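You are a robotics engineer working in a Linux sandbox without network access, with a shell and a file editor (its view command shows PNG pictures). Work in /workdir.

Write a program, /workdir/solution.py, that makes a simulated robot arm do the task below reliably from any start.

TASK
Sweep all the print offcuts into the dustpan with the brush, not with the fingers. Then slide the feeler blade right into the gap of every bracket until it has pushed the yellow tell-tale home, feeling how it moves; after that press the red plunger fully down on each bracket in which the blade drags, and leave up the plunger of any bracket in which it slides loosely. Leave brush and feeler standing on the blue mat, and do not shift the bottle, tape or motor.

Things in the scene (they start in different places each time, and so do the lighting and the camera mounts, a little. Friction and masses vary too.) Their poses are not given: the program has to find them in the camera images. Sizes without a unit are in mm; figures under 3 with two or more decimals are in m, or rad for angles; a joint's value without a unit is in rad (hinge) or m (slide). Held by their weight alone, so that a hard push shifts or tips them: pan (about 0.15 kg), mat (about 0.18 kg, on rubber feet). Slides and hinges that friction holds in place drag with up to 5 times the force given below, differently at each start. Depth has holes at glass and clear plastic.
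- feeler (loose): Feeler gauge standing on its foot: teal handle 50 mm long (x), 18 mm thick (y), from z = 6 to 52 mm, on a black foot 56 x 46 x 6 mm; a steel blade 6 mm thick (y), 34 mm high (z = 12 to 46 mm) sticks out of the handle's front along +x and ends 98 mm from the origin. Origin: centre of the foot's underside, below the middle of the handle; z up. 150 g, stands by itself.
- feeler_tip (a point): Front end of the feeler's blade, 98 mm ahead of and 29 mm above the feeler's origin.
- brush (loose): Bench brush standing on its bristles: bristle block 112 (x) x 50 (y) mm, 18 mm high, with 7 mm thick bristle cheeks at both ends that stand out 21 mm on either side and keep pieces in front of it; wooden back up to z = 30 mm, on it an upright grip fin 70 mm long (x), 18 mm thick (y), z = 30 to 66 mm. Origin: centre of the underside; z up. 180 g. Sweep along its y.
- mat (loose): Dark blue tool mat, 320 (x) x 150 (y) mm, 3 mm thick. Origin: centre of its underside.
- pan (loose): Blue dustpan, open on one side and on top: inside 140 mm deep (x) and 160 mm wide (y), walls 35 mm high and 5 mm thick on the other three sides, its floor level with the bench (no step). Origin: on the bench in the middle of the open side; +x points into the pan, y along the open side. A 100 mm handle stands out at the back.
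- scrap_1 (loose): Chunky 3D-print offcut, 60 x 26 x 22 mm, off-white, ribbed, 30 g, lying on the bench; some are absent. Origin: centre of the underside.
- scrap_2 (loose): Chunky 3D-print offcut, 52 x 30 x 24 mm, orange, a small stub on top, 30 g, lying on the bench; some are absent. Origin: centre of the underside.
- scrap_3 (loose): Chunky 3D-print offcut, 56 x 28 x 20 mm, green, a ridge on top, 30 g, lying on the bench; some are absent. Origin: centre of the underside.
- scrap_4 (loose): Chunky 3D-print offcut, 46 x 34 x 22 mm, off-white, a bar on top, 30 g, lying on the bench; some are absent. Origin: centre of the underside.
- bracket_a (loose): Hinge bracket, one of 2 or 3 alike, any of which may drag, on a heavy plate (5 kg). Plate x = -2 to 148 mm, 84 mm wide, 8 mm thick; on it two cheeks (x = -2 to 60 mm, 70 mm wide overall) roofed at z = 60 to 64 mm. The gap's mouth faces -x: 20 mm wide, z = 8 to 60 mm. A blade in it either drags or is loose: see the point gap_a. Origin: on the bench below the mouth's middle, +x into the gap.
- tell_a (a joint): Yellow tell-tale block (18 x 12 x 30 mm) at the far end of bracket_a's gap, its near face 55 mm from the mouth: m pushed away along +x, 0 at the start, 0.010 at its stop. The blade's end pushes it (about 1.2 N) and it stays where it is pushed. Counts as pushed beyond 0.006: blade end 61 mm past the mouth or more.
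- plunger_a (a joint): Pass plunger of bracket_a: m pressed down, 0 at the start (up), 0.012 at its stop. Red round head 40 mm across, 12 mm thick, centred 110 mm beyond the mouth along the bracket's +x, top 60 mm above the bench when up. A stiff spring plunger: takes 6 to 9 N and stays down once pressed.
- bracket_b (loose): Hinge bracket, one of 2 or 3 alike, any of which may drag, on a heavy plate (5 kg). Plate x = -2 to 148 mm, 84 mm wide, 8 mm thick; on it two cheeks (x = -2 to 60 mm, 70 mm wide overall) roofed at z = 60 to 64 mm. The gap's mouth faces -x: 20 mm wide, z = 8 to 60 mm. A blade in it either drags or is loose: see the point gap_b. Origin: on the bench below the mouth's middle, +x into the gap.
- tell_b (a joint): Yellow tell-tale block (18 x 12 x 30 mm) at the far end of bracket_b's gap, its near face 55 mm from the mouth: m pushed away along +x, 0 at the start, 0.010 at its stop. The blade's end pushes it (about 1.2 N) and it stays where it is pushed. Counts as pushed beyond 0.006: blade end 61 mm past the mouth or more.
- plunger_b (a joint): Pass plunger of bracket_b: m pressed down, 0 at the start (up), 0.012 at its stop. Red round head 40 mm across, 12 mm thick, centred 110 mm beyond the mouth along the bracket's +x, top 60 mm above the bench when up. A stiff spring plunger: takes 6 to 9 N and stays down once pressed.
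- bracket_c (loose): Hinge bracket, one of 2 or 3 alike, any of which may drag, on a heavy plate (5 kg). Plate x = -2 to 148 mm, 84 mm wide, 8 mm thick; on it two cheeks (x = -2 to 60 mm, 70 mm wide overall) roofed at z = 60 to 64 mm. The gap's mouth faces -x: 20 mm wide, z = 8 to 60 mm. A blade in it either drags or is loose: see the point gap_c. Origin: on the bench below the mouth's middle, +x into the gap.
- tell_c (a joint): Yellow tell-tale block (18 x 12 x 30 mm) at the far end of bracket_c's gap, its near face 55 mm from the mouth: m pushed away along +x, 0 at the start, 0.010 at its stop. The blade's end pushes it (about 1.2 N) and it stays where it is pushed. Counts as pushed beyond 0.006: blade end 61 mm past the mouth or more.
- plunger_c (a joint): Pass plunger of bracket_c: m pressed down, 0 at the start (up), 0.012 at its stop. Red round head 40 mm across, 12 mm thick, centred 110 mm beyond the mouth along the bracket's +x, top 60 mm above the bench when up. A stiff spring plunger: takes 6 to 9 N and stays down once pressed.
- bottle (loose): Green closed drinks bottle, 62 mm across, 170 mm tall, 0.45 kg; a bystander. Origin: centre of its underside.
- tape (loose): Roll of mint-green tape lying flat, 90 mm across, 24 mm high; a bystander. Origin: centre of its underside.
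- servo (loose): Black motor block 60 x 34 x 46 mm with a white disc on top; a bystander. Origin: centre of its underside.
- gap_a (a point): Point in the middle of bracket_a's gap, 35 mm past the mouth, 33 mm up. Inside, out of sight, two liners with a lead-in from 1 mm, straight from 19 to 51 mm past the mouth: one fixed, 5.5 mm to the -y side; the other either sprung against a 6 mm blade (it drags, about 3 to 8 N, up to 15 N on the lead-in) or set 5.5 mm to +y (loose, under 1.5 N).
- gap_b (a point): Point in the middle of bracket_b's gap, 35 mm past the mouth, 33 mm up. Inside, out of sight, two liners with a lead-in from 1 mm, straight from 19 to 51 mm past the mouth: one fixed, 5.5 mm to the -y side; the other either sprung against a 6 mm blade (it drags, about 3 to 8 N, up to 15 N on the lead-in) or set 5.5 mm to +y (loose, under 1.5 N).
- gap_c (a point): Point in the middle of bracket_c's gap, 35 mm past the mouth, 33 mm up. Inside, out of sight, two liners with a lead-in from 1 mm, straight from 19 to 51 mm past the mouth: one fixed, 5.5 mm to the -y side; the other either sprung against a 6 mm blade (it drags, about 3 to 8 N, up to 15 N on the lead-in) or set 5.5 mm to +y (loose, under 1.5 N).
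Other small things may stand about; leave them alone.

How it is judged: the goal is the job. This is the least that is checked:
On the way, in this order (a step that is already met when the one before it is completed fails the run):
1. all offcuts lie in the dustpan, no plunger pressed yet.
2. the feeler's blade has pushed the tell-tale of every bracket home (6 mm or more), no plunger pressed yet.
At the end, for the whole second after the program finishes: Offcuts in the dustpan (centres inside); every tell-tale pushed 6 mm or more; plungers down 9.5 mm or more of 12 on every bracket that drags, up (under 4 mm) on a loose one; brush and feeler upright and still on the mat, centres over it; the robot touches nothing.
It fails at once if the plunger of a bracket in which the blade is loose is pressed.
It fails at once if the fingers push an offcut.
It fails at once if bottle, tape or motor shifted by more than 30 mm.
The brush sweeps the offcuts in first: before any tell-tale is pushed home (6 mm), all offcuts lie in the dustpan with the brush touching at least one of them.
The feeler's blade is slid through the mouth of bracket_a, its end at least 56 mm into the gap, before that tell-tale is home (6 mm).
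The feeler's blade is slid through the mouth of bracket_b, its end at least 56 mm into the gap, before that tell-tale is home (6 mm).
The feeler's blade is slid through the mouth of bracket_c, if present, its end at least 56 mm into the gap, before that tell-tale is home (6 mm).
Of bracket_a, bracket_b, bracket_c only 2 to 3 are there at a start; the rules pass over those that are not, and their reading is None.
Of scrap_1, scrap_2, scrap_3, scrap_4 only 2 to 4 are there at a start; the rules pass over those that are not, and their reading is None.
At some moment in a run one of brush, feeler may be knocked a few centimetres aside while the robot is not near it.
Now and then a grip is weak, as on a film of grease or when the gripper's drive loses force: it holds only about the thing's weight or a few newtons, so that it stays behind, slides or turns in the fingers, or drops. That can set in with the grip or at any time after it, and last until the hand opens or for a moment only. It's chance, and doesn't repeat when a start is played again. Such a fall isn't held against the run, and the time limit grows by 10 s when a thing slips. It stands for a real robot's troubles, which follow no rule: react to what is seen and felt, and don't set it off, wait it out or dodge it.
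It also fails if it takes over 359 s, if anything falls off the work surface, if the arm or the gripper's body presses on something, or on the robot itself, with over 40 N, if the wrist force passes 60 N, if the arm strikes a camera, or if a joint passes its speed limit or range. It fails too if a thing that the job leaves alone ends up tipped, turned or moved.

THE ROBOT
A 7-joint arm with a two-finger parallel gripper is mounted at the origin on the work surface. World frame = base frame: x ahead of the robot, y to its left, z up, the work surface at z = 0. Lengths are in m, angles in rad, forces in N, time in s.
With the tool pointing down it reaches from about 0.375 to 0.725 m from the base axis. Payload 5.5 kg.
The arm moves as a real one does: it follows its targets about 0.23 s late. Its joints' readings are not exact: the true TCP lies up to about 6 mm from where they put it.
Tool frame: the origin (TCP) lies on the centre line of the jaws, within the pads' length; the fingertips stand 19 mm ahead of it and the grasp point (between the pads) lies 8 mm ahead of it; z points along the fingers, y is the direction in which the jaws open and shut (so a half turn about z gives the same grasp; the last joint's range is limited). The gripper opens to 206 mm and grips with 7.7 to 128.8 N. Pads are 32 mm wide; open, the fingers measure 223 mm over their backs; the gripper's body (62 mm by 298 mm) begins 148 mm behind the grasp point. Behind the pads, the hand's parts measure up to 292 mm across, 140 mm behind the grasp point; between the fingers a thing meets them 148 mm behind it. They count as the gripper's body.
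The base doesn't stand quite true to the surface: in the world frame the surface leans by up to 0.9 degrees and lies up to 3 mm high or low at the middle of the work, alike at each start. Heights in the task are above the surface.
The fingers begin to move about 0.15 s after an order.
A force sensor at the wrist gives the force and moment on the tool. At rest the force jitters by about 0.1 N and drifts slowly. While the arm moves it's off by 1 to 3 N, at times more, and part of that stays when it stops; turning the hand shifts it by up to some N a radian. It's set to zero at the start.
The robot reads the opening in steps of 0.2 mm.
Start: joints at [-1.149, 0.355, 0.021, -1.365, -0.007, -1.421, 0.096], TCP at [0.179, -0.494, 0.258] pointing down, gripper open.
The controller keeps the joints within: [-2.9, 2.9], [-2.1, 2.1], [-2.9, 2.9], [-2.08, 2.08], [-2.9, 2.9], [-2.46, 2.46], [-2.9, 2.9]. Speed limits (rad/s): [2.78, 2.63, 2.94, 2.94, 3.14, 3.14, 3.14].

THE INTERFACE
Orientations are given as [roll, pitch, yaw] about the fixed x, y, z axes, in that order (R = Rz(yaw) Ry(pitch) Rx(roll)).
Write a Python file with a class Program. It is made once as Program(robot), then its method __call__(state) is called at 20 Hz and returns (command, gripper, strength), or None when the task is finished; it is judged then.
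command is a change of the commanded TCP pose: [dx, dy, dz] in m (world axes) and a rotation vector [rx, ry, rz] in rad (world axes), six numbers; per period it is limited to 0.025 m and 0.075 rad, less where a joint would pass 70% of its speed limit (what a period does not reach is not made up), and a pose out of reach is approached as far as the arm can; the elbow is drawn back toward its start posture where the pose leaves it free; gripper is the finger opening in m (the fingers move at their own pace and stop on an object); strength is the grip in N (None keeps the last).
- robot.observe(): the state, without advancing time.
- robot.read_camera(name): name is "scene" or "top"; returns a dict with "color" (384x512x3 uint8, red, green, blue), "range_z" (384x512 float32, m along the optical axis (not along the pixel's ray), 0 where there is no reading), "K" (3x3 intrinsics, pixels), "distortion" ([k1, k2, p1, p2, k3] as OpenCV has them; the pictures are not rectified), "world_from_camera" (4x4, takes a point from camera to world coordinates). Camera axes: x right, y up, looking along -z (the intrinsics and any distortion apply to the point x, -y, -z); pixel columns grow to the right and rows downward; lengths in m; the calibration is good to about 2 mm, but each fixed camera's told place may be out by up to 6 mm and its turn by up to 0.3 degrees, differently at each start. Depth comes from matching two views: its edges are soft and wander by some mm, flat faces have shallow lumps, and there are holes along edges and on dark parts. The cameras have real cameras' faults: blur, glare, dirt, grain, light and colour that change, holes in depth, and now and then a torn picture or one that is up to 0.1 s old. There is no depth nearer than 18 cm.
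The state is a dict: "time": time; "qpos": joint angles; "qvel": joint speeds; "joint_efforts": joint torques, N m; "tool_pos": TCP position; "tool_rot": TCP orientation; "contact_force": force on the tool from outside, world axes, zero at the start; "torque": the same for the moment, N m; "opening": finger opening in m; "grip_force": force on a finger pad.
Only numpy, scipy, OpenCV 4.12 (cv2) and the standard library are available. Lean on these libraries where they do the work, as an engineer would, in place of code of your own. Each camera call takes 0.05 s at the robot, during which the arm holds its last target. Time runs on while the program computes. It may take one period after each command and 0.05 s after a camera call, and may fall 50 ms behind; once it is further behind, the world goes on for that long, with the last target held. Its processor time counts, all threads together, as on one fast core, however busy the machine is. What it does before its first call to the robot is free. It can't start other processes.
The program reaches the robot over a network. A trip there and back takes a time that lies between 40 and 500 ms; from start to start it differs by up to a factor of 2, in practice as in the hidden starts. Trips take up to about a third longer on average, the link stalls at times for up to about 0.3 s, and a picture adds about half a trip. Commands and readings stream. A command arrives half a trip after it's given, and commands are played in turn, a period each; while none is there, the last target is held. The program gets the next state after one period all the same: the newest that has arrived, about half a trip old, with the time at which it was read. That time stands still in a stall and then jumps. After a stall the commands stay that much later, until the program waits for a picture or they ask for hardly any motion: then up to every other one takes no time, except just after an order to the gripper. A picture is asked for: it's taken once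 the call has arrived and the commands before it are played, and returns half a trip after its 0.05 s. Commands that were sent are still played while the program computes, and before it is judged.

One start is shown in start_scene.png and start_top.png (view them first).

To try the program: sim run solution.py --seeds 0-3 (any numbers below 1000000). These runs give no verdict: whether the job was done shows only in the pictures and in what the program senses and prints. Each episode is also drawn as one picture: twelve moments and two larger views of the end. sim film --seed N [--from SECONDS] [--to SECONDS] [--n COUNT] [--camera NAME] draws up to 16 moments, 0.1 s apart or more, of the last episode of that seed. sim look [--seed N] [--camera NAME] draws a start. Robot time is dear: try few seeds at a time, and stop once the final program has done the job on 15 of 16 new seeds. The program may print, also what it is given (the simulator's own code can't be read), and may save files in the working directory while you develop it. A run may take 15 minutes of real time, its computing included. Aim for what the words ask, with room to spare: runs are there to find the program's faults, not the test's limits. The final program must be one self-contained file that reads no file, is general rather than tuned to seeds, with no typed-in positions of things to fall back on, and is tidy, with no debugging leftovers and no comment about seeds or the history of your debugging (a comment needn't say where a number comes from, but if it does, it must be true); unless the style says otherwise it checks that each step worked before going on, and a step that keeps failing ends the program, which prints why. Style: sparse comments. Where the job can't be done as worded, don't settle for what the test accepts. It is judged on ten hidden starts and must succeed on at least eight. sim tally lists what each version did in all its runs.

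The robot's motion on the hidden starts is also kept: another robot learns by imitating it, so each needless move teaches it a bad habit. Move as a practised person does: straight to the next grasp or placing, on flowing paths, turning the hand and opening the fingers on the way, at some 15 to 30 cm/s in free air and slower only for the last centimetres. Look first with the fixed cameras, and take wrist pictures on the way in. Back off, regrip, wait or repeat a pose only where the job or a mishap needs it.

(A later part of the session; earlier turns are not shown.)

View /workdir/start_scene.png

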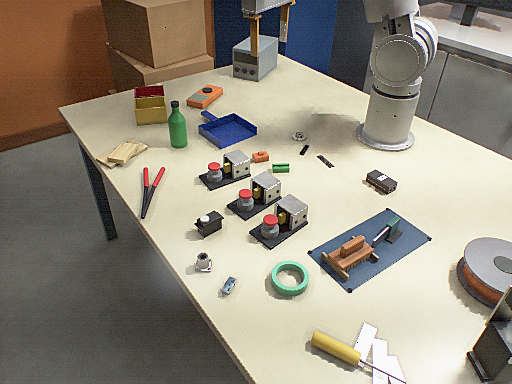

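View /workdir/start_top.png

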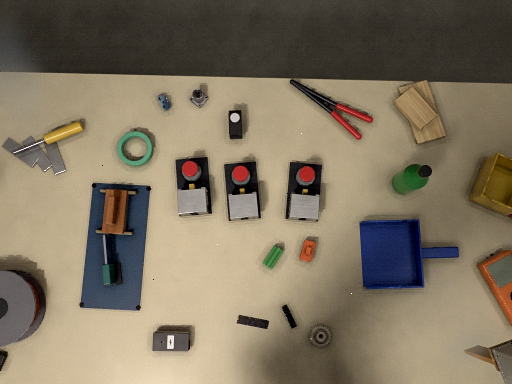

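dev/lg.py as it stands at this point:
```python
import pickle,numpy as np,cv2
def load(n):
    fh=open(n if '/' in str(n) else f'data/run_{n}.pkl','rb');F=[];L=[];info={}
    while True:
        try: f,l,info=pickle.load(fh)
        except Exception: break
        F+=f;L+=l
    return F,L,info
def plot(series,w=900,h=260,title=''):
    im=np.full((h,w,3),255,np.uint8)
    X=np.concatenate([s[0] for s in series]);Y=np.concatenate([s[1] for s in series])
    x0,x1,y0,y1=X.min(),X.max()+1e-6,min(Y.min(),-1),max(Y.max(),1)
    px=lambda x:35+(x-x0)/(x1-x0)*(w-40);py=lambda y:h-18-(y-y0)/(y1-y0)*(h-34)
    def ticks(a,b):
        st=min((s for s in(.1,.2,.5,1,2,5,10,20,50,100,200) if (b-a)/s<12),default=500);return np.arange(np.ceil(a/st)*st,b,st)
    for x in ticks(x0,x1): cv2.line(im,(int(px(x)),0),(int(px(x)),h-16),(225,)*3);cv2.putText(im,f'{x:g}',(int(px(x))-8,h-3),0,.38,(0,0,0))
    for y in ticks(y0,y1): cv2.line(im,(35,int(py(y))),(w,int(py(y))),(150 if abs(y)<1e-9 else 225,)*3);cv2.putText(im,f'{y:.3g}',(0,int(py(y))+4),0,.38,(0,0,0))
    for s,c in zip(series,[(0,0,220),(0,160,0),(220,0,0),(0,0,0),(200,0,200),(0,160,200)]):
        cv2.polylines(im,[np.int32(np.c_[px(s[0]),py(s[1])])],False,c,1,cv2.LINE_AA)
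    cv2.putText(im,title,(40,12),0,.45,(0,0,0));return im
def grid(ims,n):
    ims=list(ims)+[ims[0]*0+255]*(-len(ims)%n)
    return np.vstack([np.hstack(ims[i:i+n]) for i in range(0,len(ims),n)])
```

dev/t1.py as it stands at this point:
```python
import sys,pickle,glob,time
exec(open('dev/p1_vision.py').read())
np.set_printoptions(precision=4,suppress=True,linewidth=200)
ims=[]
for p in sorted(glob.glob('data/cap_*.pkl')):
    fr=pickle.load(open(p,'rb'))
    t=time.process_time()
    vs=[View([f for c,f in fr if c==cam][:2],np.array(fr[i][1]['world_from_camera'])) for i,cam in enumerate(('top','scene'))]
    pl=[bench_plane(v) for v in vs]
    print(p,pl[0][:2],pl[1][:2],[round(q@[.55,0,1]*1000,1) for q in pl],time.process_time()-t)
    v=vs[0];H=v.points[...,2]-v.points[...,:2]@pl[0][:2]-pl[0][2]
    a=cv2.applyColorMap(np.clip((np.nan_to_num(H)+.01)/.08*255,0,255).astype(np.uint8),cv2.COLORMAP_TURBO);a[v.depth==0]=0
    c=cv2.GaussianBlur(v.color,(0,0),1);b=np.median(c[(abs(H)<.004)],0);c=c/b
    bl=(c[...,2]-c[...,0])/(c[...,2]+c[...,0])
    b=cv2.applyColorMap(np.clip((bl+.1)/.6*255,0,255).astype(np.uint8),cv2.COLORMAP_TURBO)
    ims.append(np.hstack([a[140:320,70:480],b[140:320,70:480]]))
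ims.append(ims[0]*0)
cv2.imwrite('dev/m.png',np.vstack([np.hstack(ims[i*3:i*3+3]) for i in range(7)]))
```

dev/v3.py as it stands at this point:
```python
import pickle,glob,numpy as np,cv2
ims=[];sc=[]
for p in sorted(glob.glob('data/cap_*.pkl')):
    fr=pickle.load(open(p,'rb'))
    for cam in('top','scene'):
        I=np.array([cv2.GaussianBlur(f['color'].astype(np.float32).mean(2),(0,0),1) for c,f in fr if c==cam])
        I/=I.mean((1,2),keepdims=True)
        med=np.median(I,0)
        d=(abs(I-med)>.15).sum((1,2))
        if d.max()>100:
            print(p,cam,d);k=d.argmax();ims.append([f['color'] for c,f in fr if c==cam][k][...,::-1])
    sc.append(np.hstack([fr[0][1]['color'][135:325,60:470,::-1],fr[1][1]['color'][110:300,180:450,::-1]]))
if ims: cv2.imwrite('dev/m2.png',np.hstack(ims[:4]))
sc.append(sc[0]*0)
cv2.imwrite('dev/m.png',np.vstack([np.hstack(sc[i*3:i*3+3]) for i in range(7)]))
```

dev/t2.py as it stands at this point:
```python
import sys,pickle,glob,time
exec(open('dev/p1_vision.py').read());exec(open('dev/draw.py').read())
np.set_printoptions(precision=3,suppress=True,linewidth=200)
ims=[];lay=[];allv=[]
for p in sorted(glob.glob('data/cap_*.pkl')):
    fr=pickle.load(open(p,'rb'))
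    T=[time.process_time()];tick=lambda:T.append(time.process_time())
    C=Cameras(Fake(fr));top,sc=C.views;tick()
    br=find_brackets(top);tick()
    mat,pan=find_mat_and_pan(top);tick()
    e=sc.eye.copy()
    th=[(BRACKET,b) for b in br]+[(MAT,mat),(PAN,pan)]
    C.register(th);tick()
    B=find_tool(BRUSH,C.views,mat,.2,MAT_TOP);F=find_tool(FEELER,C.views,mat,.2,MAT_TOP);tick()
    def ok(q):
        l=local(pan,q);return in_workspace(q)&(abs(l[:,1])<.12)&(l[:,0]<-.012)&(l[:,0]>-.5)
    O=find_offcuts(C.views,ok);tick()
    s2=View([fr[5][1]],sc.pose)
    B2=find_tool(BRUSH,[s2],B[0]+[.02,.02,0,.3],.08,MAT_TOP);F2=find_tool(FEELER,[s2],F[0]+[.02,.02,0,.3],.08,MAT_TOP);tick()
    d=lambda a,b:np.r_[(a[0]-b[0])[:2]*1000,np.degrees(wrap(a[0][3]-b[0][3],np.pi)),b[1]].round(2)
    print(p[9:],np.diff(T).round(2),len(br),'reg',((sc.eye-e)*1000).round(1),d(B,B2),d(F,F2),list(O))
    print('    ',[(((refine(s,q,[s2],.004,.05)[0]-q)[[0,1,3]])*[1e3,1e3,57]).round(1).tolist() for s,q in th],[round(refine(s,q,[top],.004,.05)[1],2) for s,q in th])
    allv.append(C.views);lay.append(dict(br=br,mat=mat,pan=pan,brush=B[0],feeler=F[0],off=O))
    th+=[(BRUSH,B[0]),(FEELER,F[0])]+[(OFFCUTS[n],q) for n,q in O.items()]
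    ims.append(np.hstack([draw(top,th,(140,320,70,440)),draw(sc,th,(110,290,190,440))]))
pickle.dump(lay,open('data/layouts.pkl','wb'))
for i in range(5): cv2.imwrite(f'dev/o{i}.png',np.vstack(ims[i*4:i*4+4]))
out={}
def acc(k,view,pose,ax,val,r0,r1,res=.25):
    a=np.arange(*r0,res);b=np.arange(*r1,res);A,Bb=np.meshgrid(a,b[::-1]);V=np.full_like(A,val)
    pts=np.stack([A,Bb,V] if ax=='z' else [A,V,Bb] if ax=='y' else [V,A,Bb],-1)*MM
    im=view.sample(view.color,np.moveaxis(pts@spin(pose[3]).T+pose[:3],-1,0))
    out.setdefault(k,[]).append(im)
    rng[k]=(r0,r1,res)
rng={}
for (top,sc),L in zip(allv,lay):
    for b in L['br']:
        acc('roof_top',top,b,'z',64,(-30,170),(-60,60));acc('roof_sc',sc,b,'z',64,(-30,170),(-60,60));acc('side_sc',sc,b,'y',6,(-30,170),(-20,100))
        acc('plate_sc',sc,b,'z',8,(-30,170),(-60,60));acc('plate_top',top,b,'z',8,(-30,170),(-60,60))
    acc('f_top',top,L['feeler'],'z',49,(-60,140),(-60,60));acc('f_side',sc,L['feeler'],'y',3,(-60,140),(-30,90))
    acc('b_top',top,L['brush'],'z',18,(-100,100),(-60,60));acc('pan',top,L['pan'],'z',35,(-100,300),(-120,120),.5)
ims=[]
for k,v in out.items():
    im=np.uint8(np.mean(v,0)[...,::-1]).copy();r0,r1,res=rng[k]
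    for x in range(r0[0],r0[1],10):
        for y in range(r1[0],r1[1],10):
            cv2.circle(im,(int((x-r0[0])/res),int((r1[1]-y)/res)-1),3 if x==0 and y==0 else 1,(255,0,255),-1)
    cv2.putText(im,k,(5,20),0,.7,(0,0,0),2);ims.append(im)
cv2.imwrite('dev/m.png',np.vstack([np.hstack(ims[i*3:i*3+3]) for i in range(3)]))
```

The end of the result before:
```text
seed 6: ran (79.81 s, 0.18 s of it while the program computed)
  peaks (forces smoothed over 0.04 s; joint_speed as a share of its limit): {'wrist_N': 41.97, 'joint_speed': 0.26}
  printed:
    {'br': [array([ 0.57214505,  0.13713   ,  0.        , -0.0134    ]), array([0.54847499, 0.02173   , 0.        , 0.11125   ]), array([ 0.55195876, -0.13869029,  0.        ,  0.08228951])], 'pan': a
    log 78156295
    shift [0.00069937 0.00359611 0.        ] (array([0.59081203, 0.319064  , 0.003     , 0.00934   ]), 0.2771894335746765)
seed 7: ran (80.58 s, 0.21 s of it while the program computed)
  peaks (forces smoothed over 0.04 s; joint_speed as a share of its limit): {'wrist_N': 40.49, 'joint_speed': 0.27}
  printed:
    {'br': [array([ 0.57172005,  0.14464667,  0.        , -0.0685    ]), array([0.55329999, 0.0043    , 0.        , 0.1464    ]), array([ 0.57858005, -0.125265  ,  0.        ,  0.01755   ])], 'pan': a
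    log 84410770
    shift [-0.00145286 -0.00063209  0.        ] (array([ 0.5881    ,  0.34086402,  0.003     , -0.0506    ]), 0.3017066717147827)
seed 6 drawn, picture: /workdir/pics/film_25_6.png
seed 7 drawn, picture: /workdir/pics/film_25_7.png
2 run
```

```bash
cd /workdir; cat > dev/a1.py <<'E'
import sys;sys.path.insert(0,'dev')
from lg import *
exec(open('dev/p1_vision.py').read())
ims=[];pics=[]
for n in (78156295,84410770):
    F,L,info=load(n);info=info['info']
    t=np.array([l['st']['time'] for l in L]);f=np.array([l['force'] for l in L]);P=np.array([l['pose'] for l in L]);T=np.array([l['target'] for l in L]);tag=np.array([l['tag'] for l in L]);tq=np.array([l['st']['torque'] for l in L])
    m=t<35
    ims.append(plot([(t[m],f[m,i]) for i in range(3)]+[(t[m],np.array([l['st']['opening'] for l in L])[m]*30),(t[m],np.array([l['st']['grip_force'] for l in L])[m]/10)],title='force, opening*30, grip/10'))
    for i,b in enumerate(info['br']):
        m=np.isin(tag,[f'pre{i}',f'in{i}',f'hold{i}',f'out{i}']);f0=f[tag==f'pre{i}'][-1]
        d=local(b,P[m])[:,0]*1e3+101;g=(f[m]-f0)@spin(b[3]);q=(tq[m]-tq[tag==f'pre{i}'][-1])
        ims.append(plot([(d,g[:,k]) for k in range(3)]+[(d,q[:,2]*10),(d,local(b,P[m]-T[m]+b)[:,1]*1e3)],title=f'br{i} vs depth; tz*10; lateral err'))
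    m=np.isin(tag,['press','up'])&(P[:,2]<.07)
    ims.append(plot([(P[m,2]*1e3,f[m,k]) for k in range(3)],title='press vs z'))
    m=np.isin(tag,['press']);ims.append(plot([(t[m],f[m,2]),(t[m],P[m,2]*1e3-40),(t[m],T[m,2]*1e3-40)],title='press vs t'))
    for k in range(1,len(L)):
        if tag[k]!=tag[k-1]: print(tag[k-1],t[k-1].round(2),((P-T)[k-1]*1e3).round(1),f[k-1].round(1),round(L[k-1]['st']['opening'],4),round(L[k-1]['st']['grip_force'],1))
    if not pics: pics=[cv2.putText(fr['color'][...,::-1].copy(),f'{i} {tag[min(k,len(L)-1)]}',(5,20),0,.7,(0,0,255),2) for i,(c,fr,k) in enumerate(F)]
cv2.imwrite('dev/m.png',np.hstack([np.vstack(ims[:6]),np.vstack(ims[6:])]))
cv2.imwrite('dev/m2.png',grid(pics[3:19]+pics[-3:],4))
E
python3 dev/a1.py
```

View /workdir/dev/m.png

View /workdir/dev/m2.png

```text
approach 6.27 [-0.4 -0.6  1.8  0.1] [-0.9  0.1  0.4] 0.06 0.0
close 7.46 [ 0.2 -0.4  0.4 -0.2] [-4.7 -2.7  6.9] 0.0178 50.0
carry 9.8 [ 2.   0.5 36.9 -1. ] [-0.3 -0.3 -1.2] 0.0178 50.0
sweep 14.49 [-0.1  1.9  0.3 -1. ] [-0.7  0.2 -1.4] 0.0178 50.0
back 21.44 [-0.3 -0.6  1.9  0. ] [-0.7 -0.1 -2.3] 0.0178 50.0
open 25.23 [ 0.7  0.2  1.4 -0.4] [-0.9  0.2  0.3] 0.06 0.0
close 26.43 [-0.  -0.5  0.3  0. ] [2.  3.8 8. ] 0.0178 40.0
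carry 28.92 [-1.3  0.7  0.3  2.1] [-1.   0.2 -2. ] 0.0178 40.0
pre0 29.42 [ 0.2 -0.7  0.4 -0.9] [-1.2 -0.1 -1.4] 0.0178 40.0
in0 34.66 [-4.8 -2.1 -0.4 -1. ] [-10.6  -5.9  -0.6] 0.0178 40.0
hold0 35.47 [-3.6 -2.3 -0.5 -0.3] [-16.3  -6.1   4.2] 0.0178 40.0
out0 38.32 [ 9.9 -0.4  0.4  0.6] [-0.3  0.  -1.2] 0.0178 40.0
carry 40.1 [1.6 1.1 0.6 2.3] [-1.  -0.  -1.5] 0.0178 40.0
pre1 40.61 [ 0.3 -0.8  0.4 -1.1] [-0.9  0.2 -1.5] 0.0178 40.0
in1 45.85 [-5.5 -3.1 -0.1 -3.4] [-11.7 -10.9   1.8] 0.0178 40.0
hold1 46.65 [-4.  -2.9 -0.3 -3.4] [-16.4 -10.6   5.8] 0.0178 40.0
out1 49.44 [11.9  1.1  0.4  0.5] [-1.2 -0.5 -1.6] 0.0178 40.0
carry 51.04 [-1.1 -0.9  1.3 -5.8] [-0.5 -0.6 -1.5] 0.0178 40.0
pre2 51.53 [ 0.3  0.4  0.5 -0.3] [-0.8 -0.  -1.8] 0.0178 40.0
in2 56.74 [-7.4 -3.3 -0.1 -3.8] [-21.5 -11.    6.7] 0.0178 40.0
hold2 57.53 [-6.9 -3.3 -0.5 -4. ] [-25.  -11.1   6.5] 0.0178 40.0
out2 60.3 [12.9  2.1 -1.3  5. ] [-0.9  0.2 -1.6] 0.0178 40.0
carry 68.31 [0.3 0.7 1.5 2.3] [-0.8  0.3  0.3] 0.0005 0.0
press 76.69 [ 0.3 -0.3  3.   0.1] [-12.1   0.6  39.8] 0.0005 20.0
approach 6.19 [-0.3 -0.7  1.5  0.1] [-0.3  0.5 -0.1] 0.06 0.0
close 7.39 [ 0.2 -0.3  0.5 -0.1] [-3.4 -1.   6.4] 0.0178 50.0
carry 9.83 [ 1.7  0.5 30.6 -0.8] [-0.5  0.3 -2.7] 0.0178 50.0
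sweep 14.58 [ 0.1  2.1  0.4 -3.3] [-0.4  0.5 -2.3] 0.0178 50.0
back 21.32 [-0.  -0.5  1.5 -0. ] [-0.5  0.5 -2.3] 0.0178 50.0
open 24.97 [ 0.7  0.1  1.5 -0.2] [-0.3  0.2  0.3] 0.06 0.0
close 26.17 [-0.5 -1.   0.1  0.2] [ 0.1  2.4 11.1] 0.0178 40.0
carry 28.42 [-0.9 -1.2  0.7 -0.8] [-0.4  0.5 -1.3] 0.0178 40.0
pre0 28.92 [ 0.1 -0.5  0.7 -0.1] [-0.4  0.3 -1.3] 0.0178 40.0
in0 34.1 [-6.1 -2.3 -0.6 -1.3] [-20.1  -6.3   6.1] 0.0178 40.0
hold0 34.9 [-5.7 -2.5 -1.1 -0.3] [-23.6  -6.5   4.1] 0.0178 40.0
out0 37.64 [11.4 -1.   0.5  1. ] [-0.9  0.5 -1.2] 0.0178 40.0
carry 39.54 [0.9 1.3 0.6 2.6] [-0.5  0.3 -1.2] 0.0178 40.0
pre1 40.03 [ 0.1 -1.2  0.4 -1.9] [-0.8 -0.  -0.9] 0.0178 40.0
in1 45.22 [-7.7 -1.9 -0.3 -4.7] [-14.  -15.    3.1] 0.0178 40.1
hold1 46.02 [-7.3 -1.5 -0.8 -4.3] [-23.9 -14.7   8.4] 0.018 40.1
out1 48.77 [10.8  1.6 -0.3  0.6] [-0.5  0.  -1.3] 0.0178 39.9
carry 50.22 [-1.  -0.9  0.8 -3.5] [-0.5 -0.3 -0.8] 0.0178 39.9
pre2 50.72 [ 0.2 -0.1  0.4  0.1] [-0.4  0.3 -1.2] 0.0178 39.9
in2 55.85 [-7.4 -3.3 -0.2 -3.9] [-21.3 -10.5   5.9] 0.018 40.0
hold2 56.65 [-6.9 -3.4 -0.6 -4.5] [-25.7 -10.4   6.2] 0.018 40.0
out2 59.39 [11.1  0.   0.5  1. ] [-0.7 -0.5 -1.6] 0.0178 40.0
carry 68.13 [0.2 0.6 1.5 2.6] [-0.5  0.  -0.2] 0.0005 0.0
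press 77.49 [ 0.8 -0.4  6.8 -0.1] [-14.9   0.2  37.4] 0.0005 18.7
```

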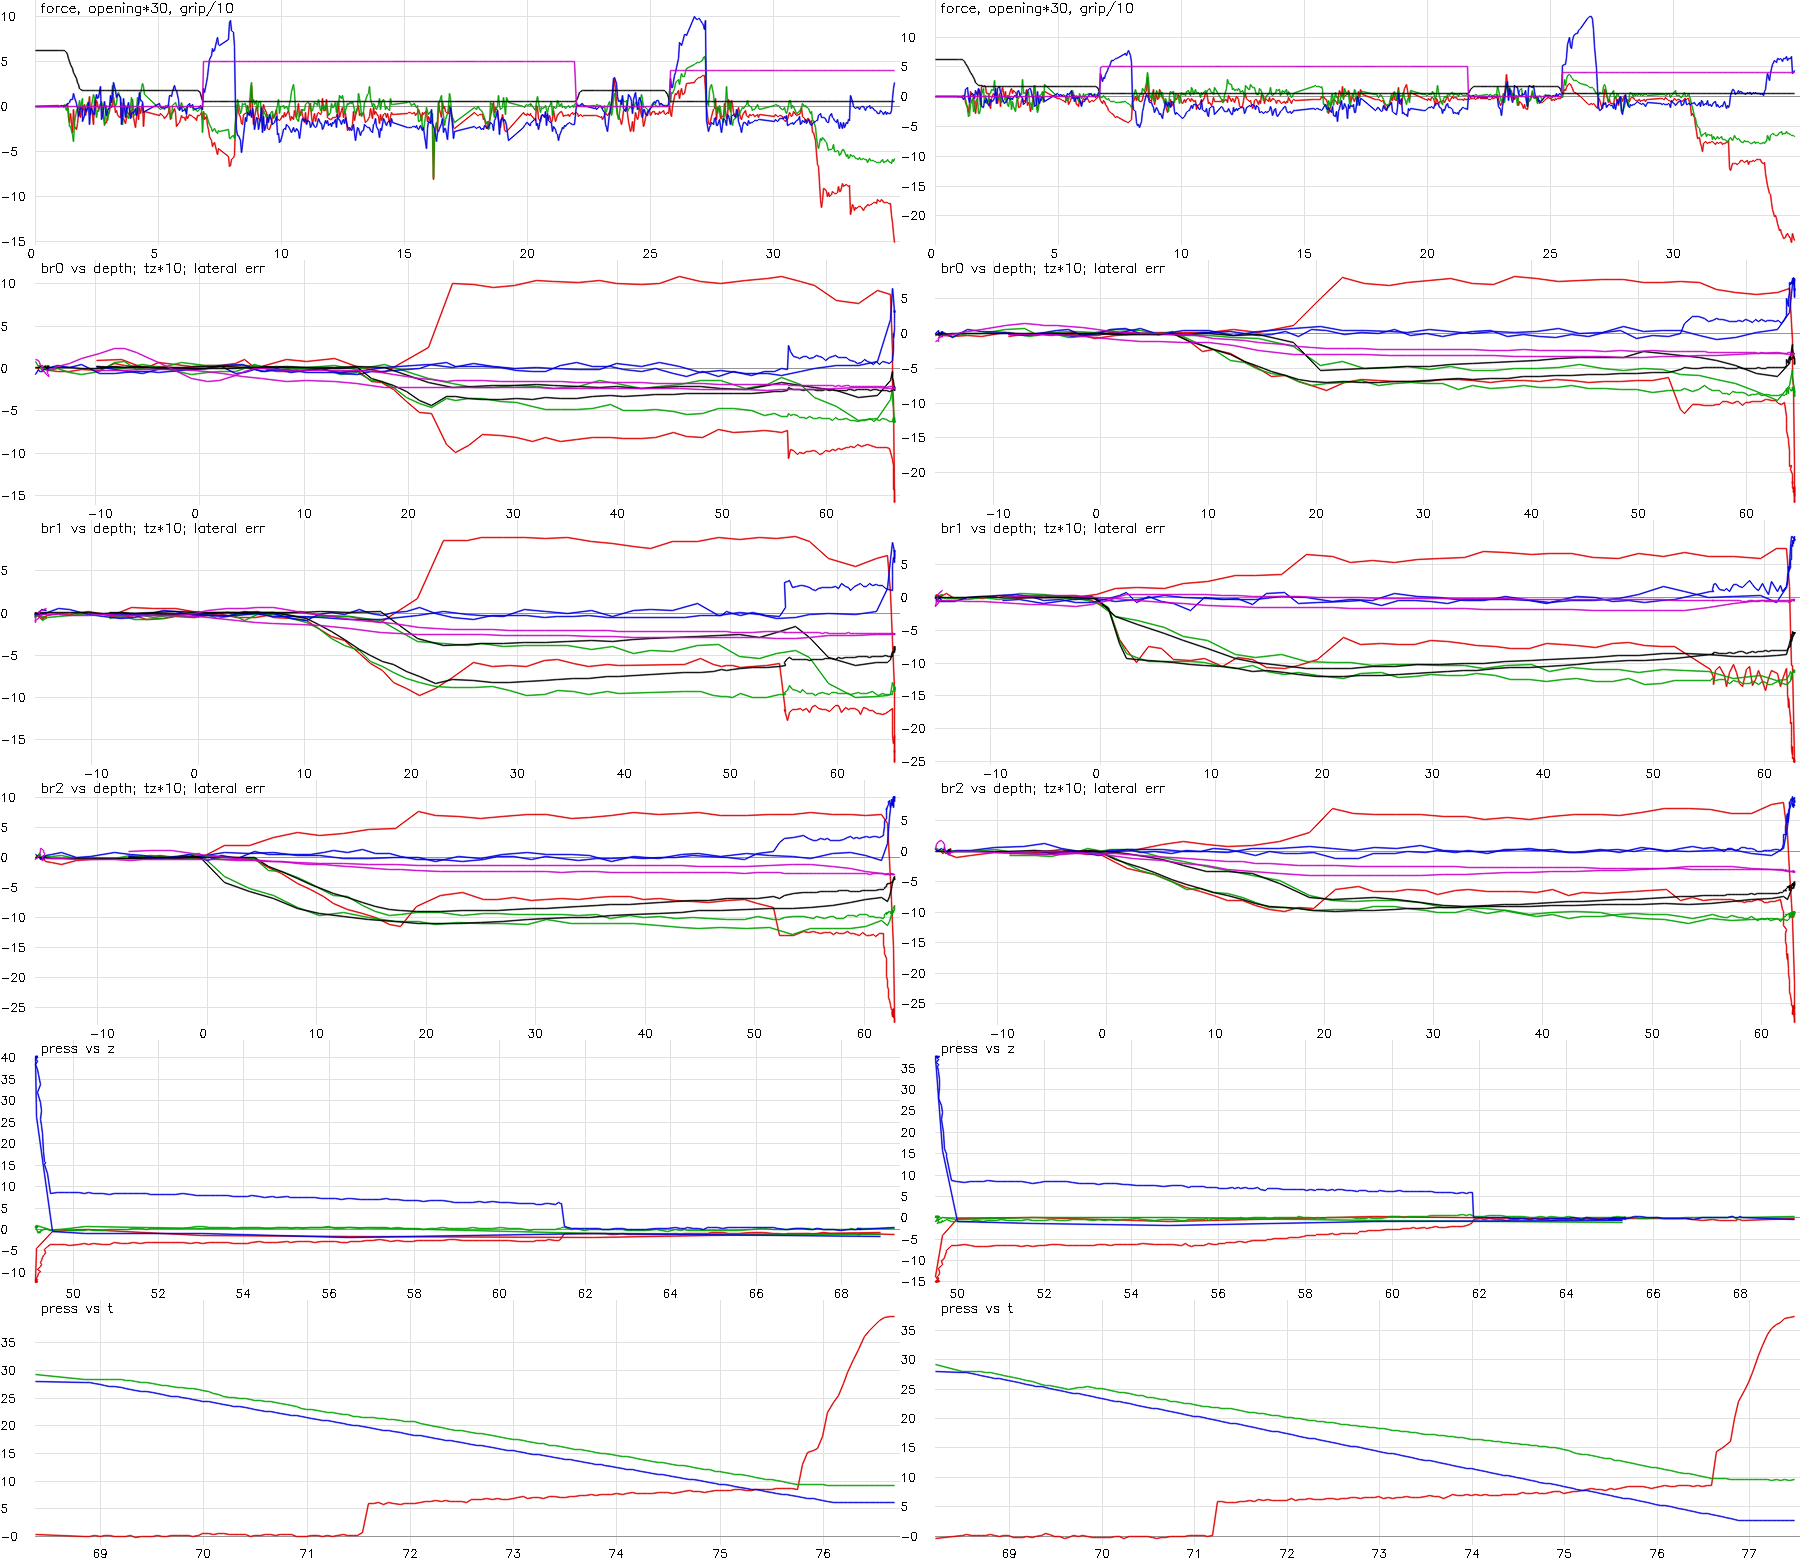

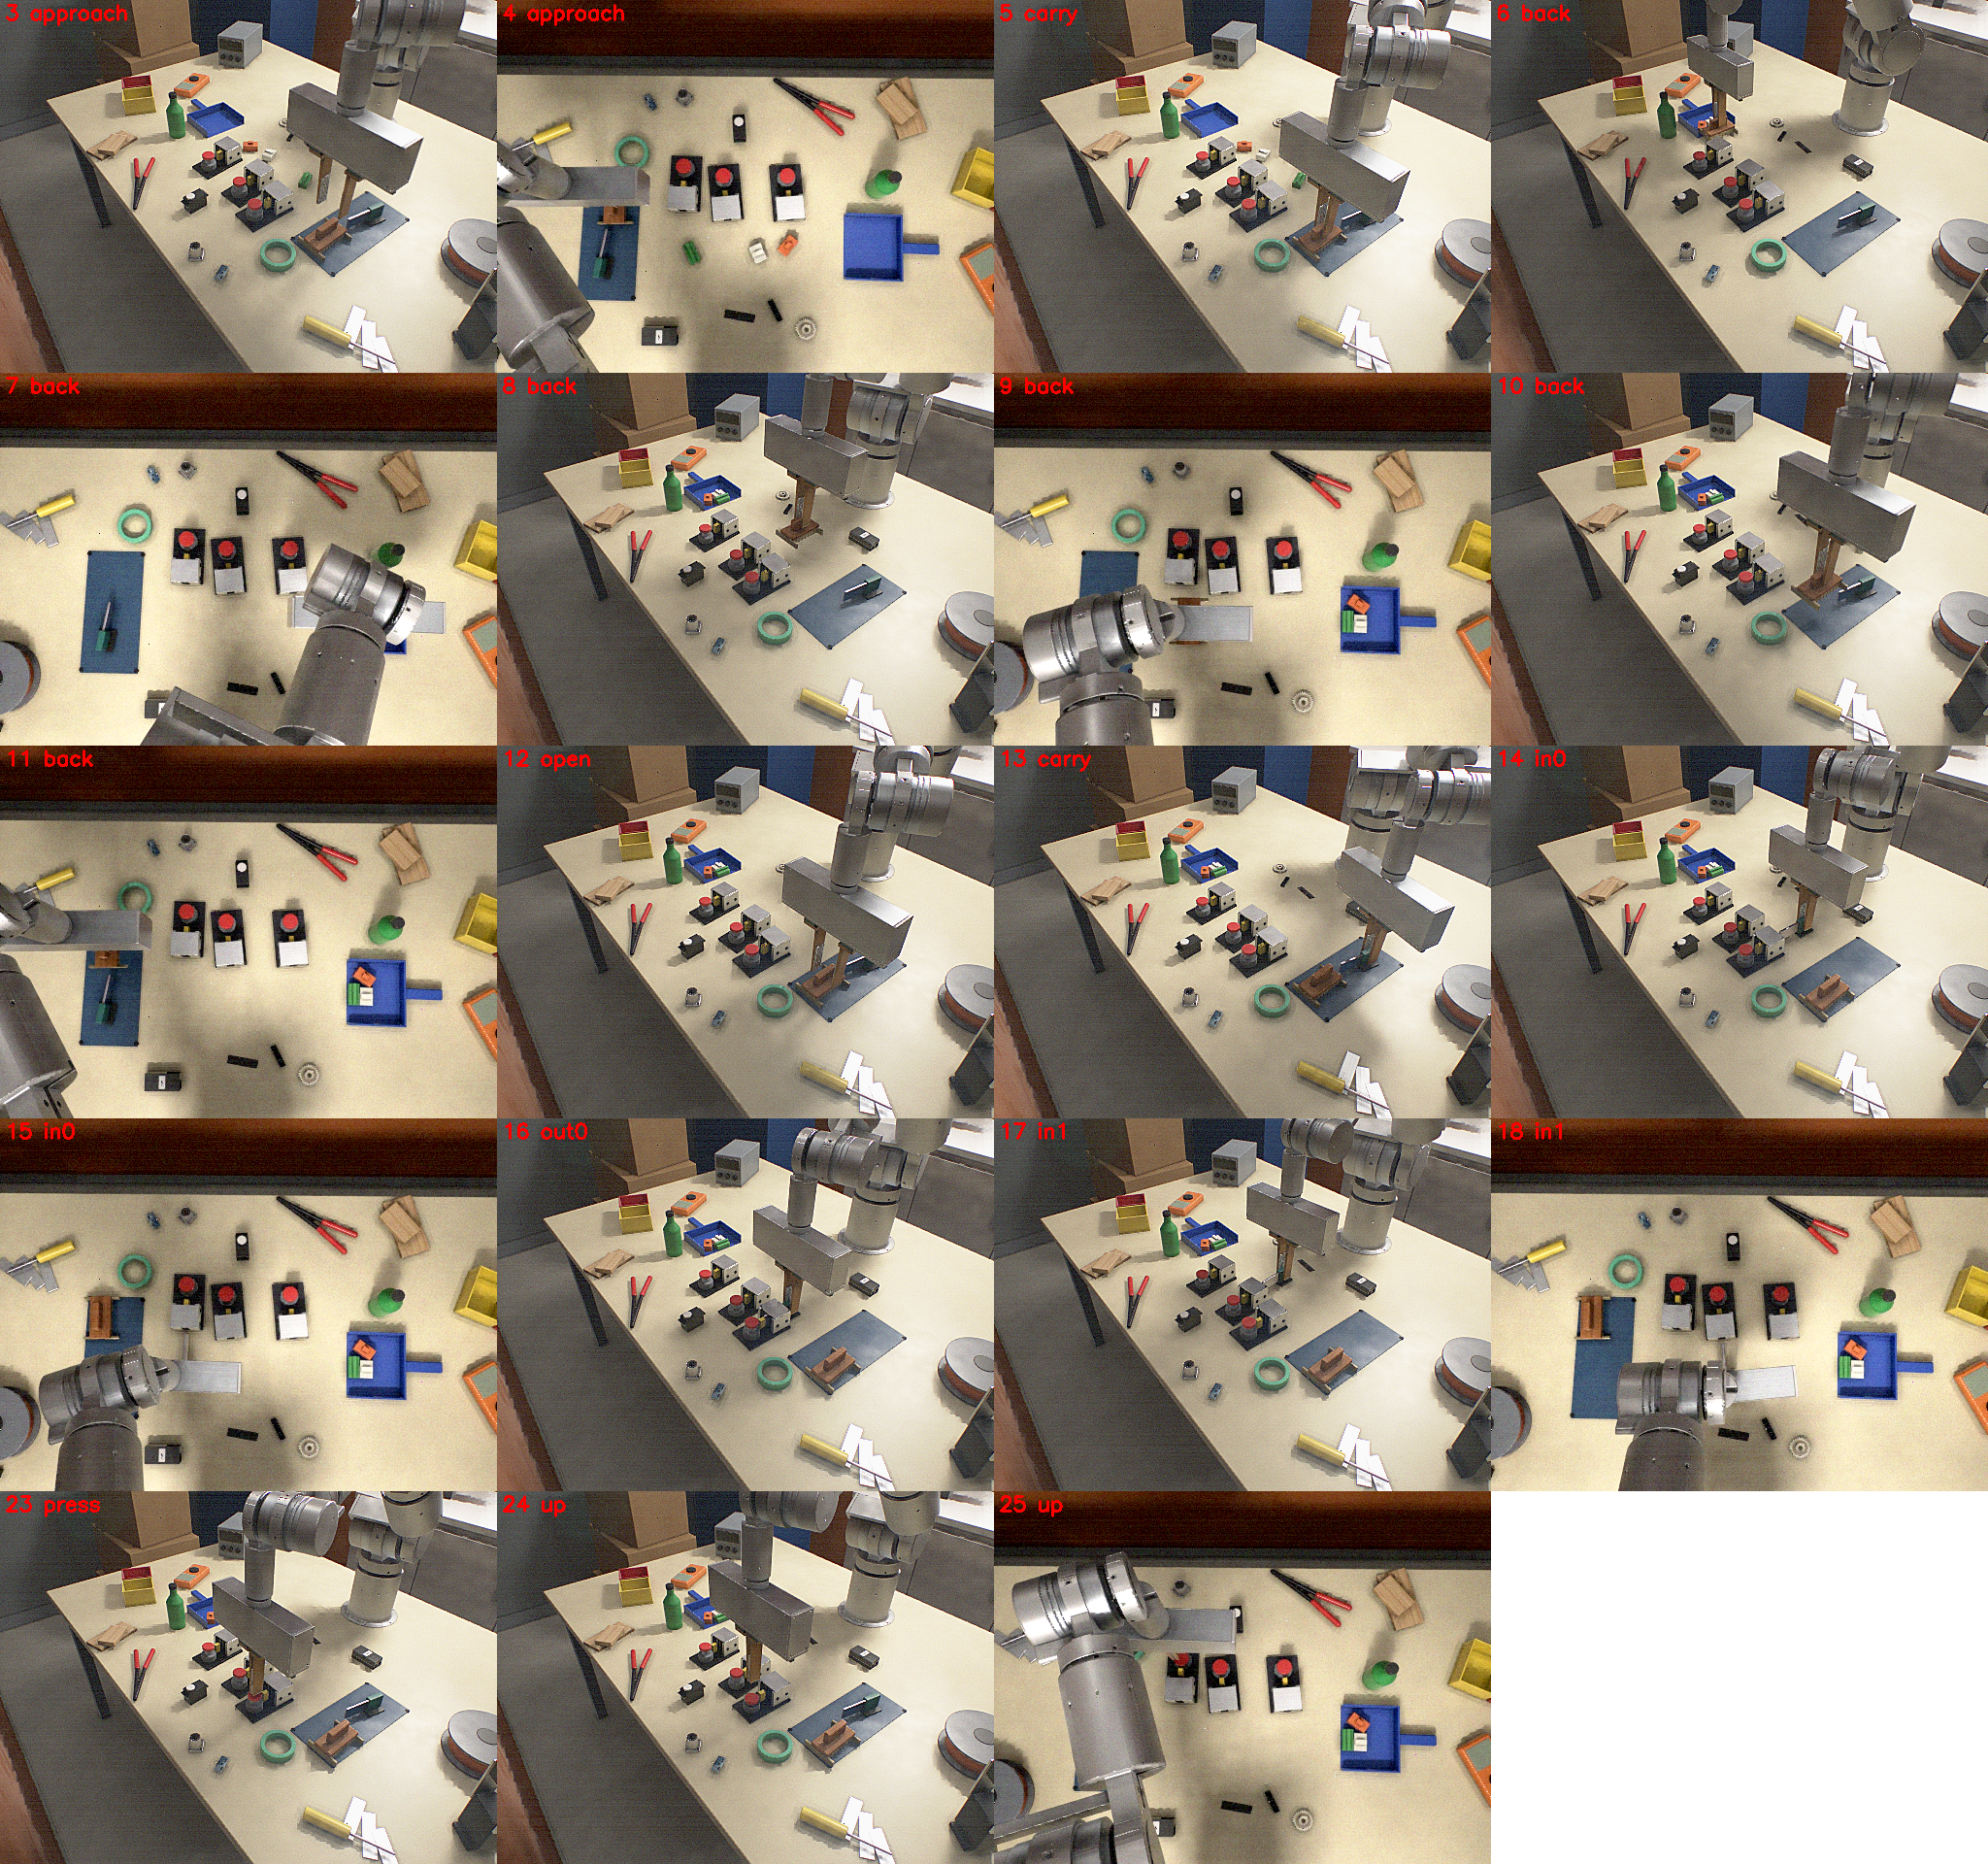

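```bash
cd /workdir; cat > dev/a2.py <<'E'
import sys;sys.path.insert(0,'dev')
from lg import *
exec(open('dev/p1_vision.py').read());exec(open('dev/draw.py').read())
np.set_printoptions(precision=1,suppress=True)
ims=[]
def rect(view,pose,z,r0=(-130,100),r1=(-45,45),res=.4):
    a=np.arange(*r0,res);b=np.arange(*r1,res);A,Bb=np.meshgrid(a,b[::-1])
    pts=np.stack([A,Bb,A*0+z],-1)*MM
    im=np.uint8(view.sample(view.color,np.moveaxis(pts@spin(pose[3]).T+pose[:3],-1,0))[...,::-1]).copy()
    for x in range(r0[0],r0[1],10):
        for y in range(-40,41,10): cv2.circle(im,(int((x-r0[0])/res),int((r1[1]-y)/res)-1),2 if x==0 and y==0 else 1,(255,0,255),-1)
    return im
for n in (78156295,84410770):
    F,L,info=load(n);info=info['info'];br=info['br']
    C=Cameras(Fake([(c,f) for c,f,k in F]));C.register([(BRACKET,b) for b in br]+[(MAT,info['mat']),(PAN,info['pan'])])
    for c,f,k in F:
        tag=L[min(k,len(L)-1)]['tag']
        if tag[:2]=='in' and c=='top':
            b=br[int(tag[2])];v=View([f],C.views[0].pose);s=View([F[[id(x[1]) for x in F].index(id(f))-1][1]],C.views[1].pose)
            print(tag,local(b,offset(L[k]['pose'],x=.101))*1e3)
            ims+=[rect(v,b,54),rect(s,b,54),rect(s,b,60)]
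cv2.imwrite('dev/m.png',grid(ims,3))
E
python3 dev/a2.py
```

View /workdir/dev/m.png

```text
in0 [-14.6  -4.6  23.4]
in1 [-15.2  -4.6  23.4]
in2 [-15.   -3.4  23.4]
in0 [-14.8   0.1  23.7]
in1 [-15.   -1.   23.5]
in2 [-14.8   0.5  23.4]
```

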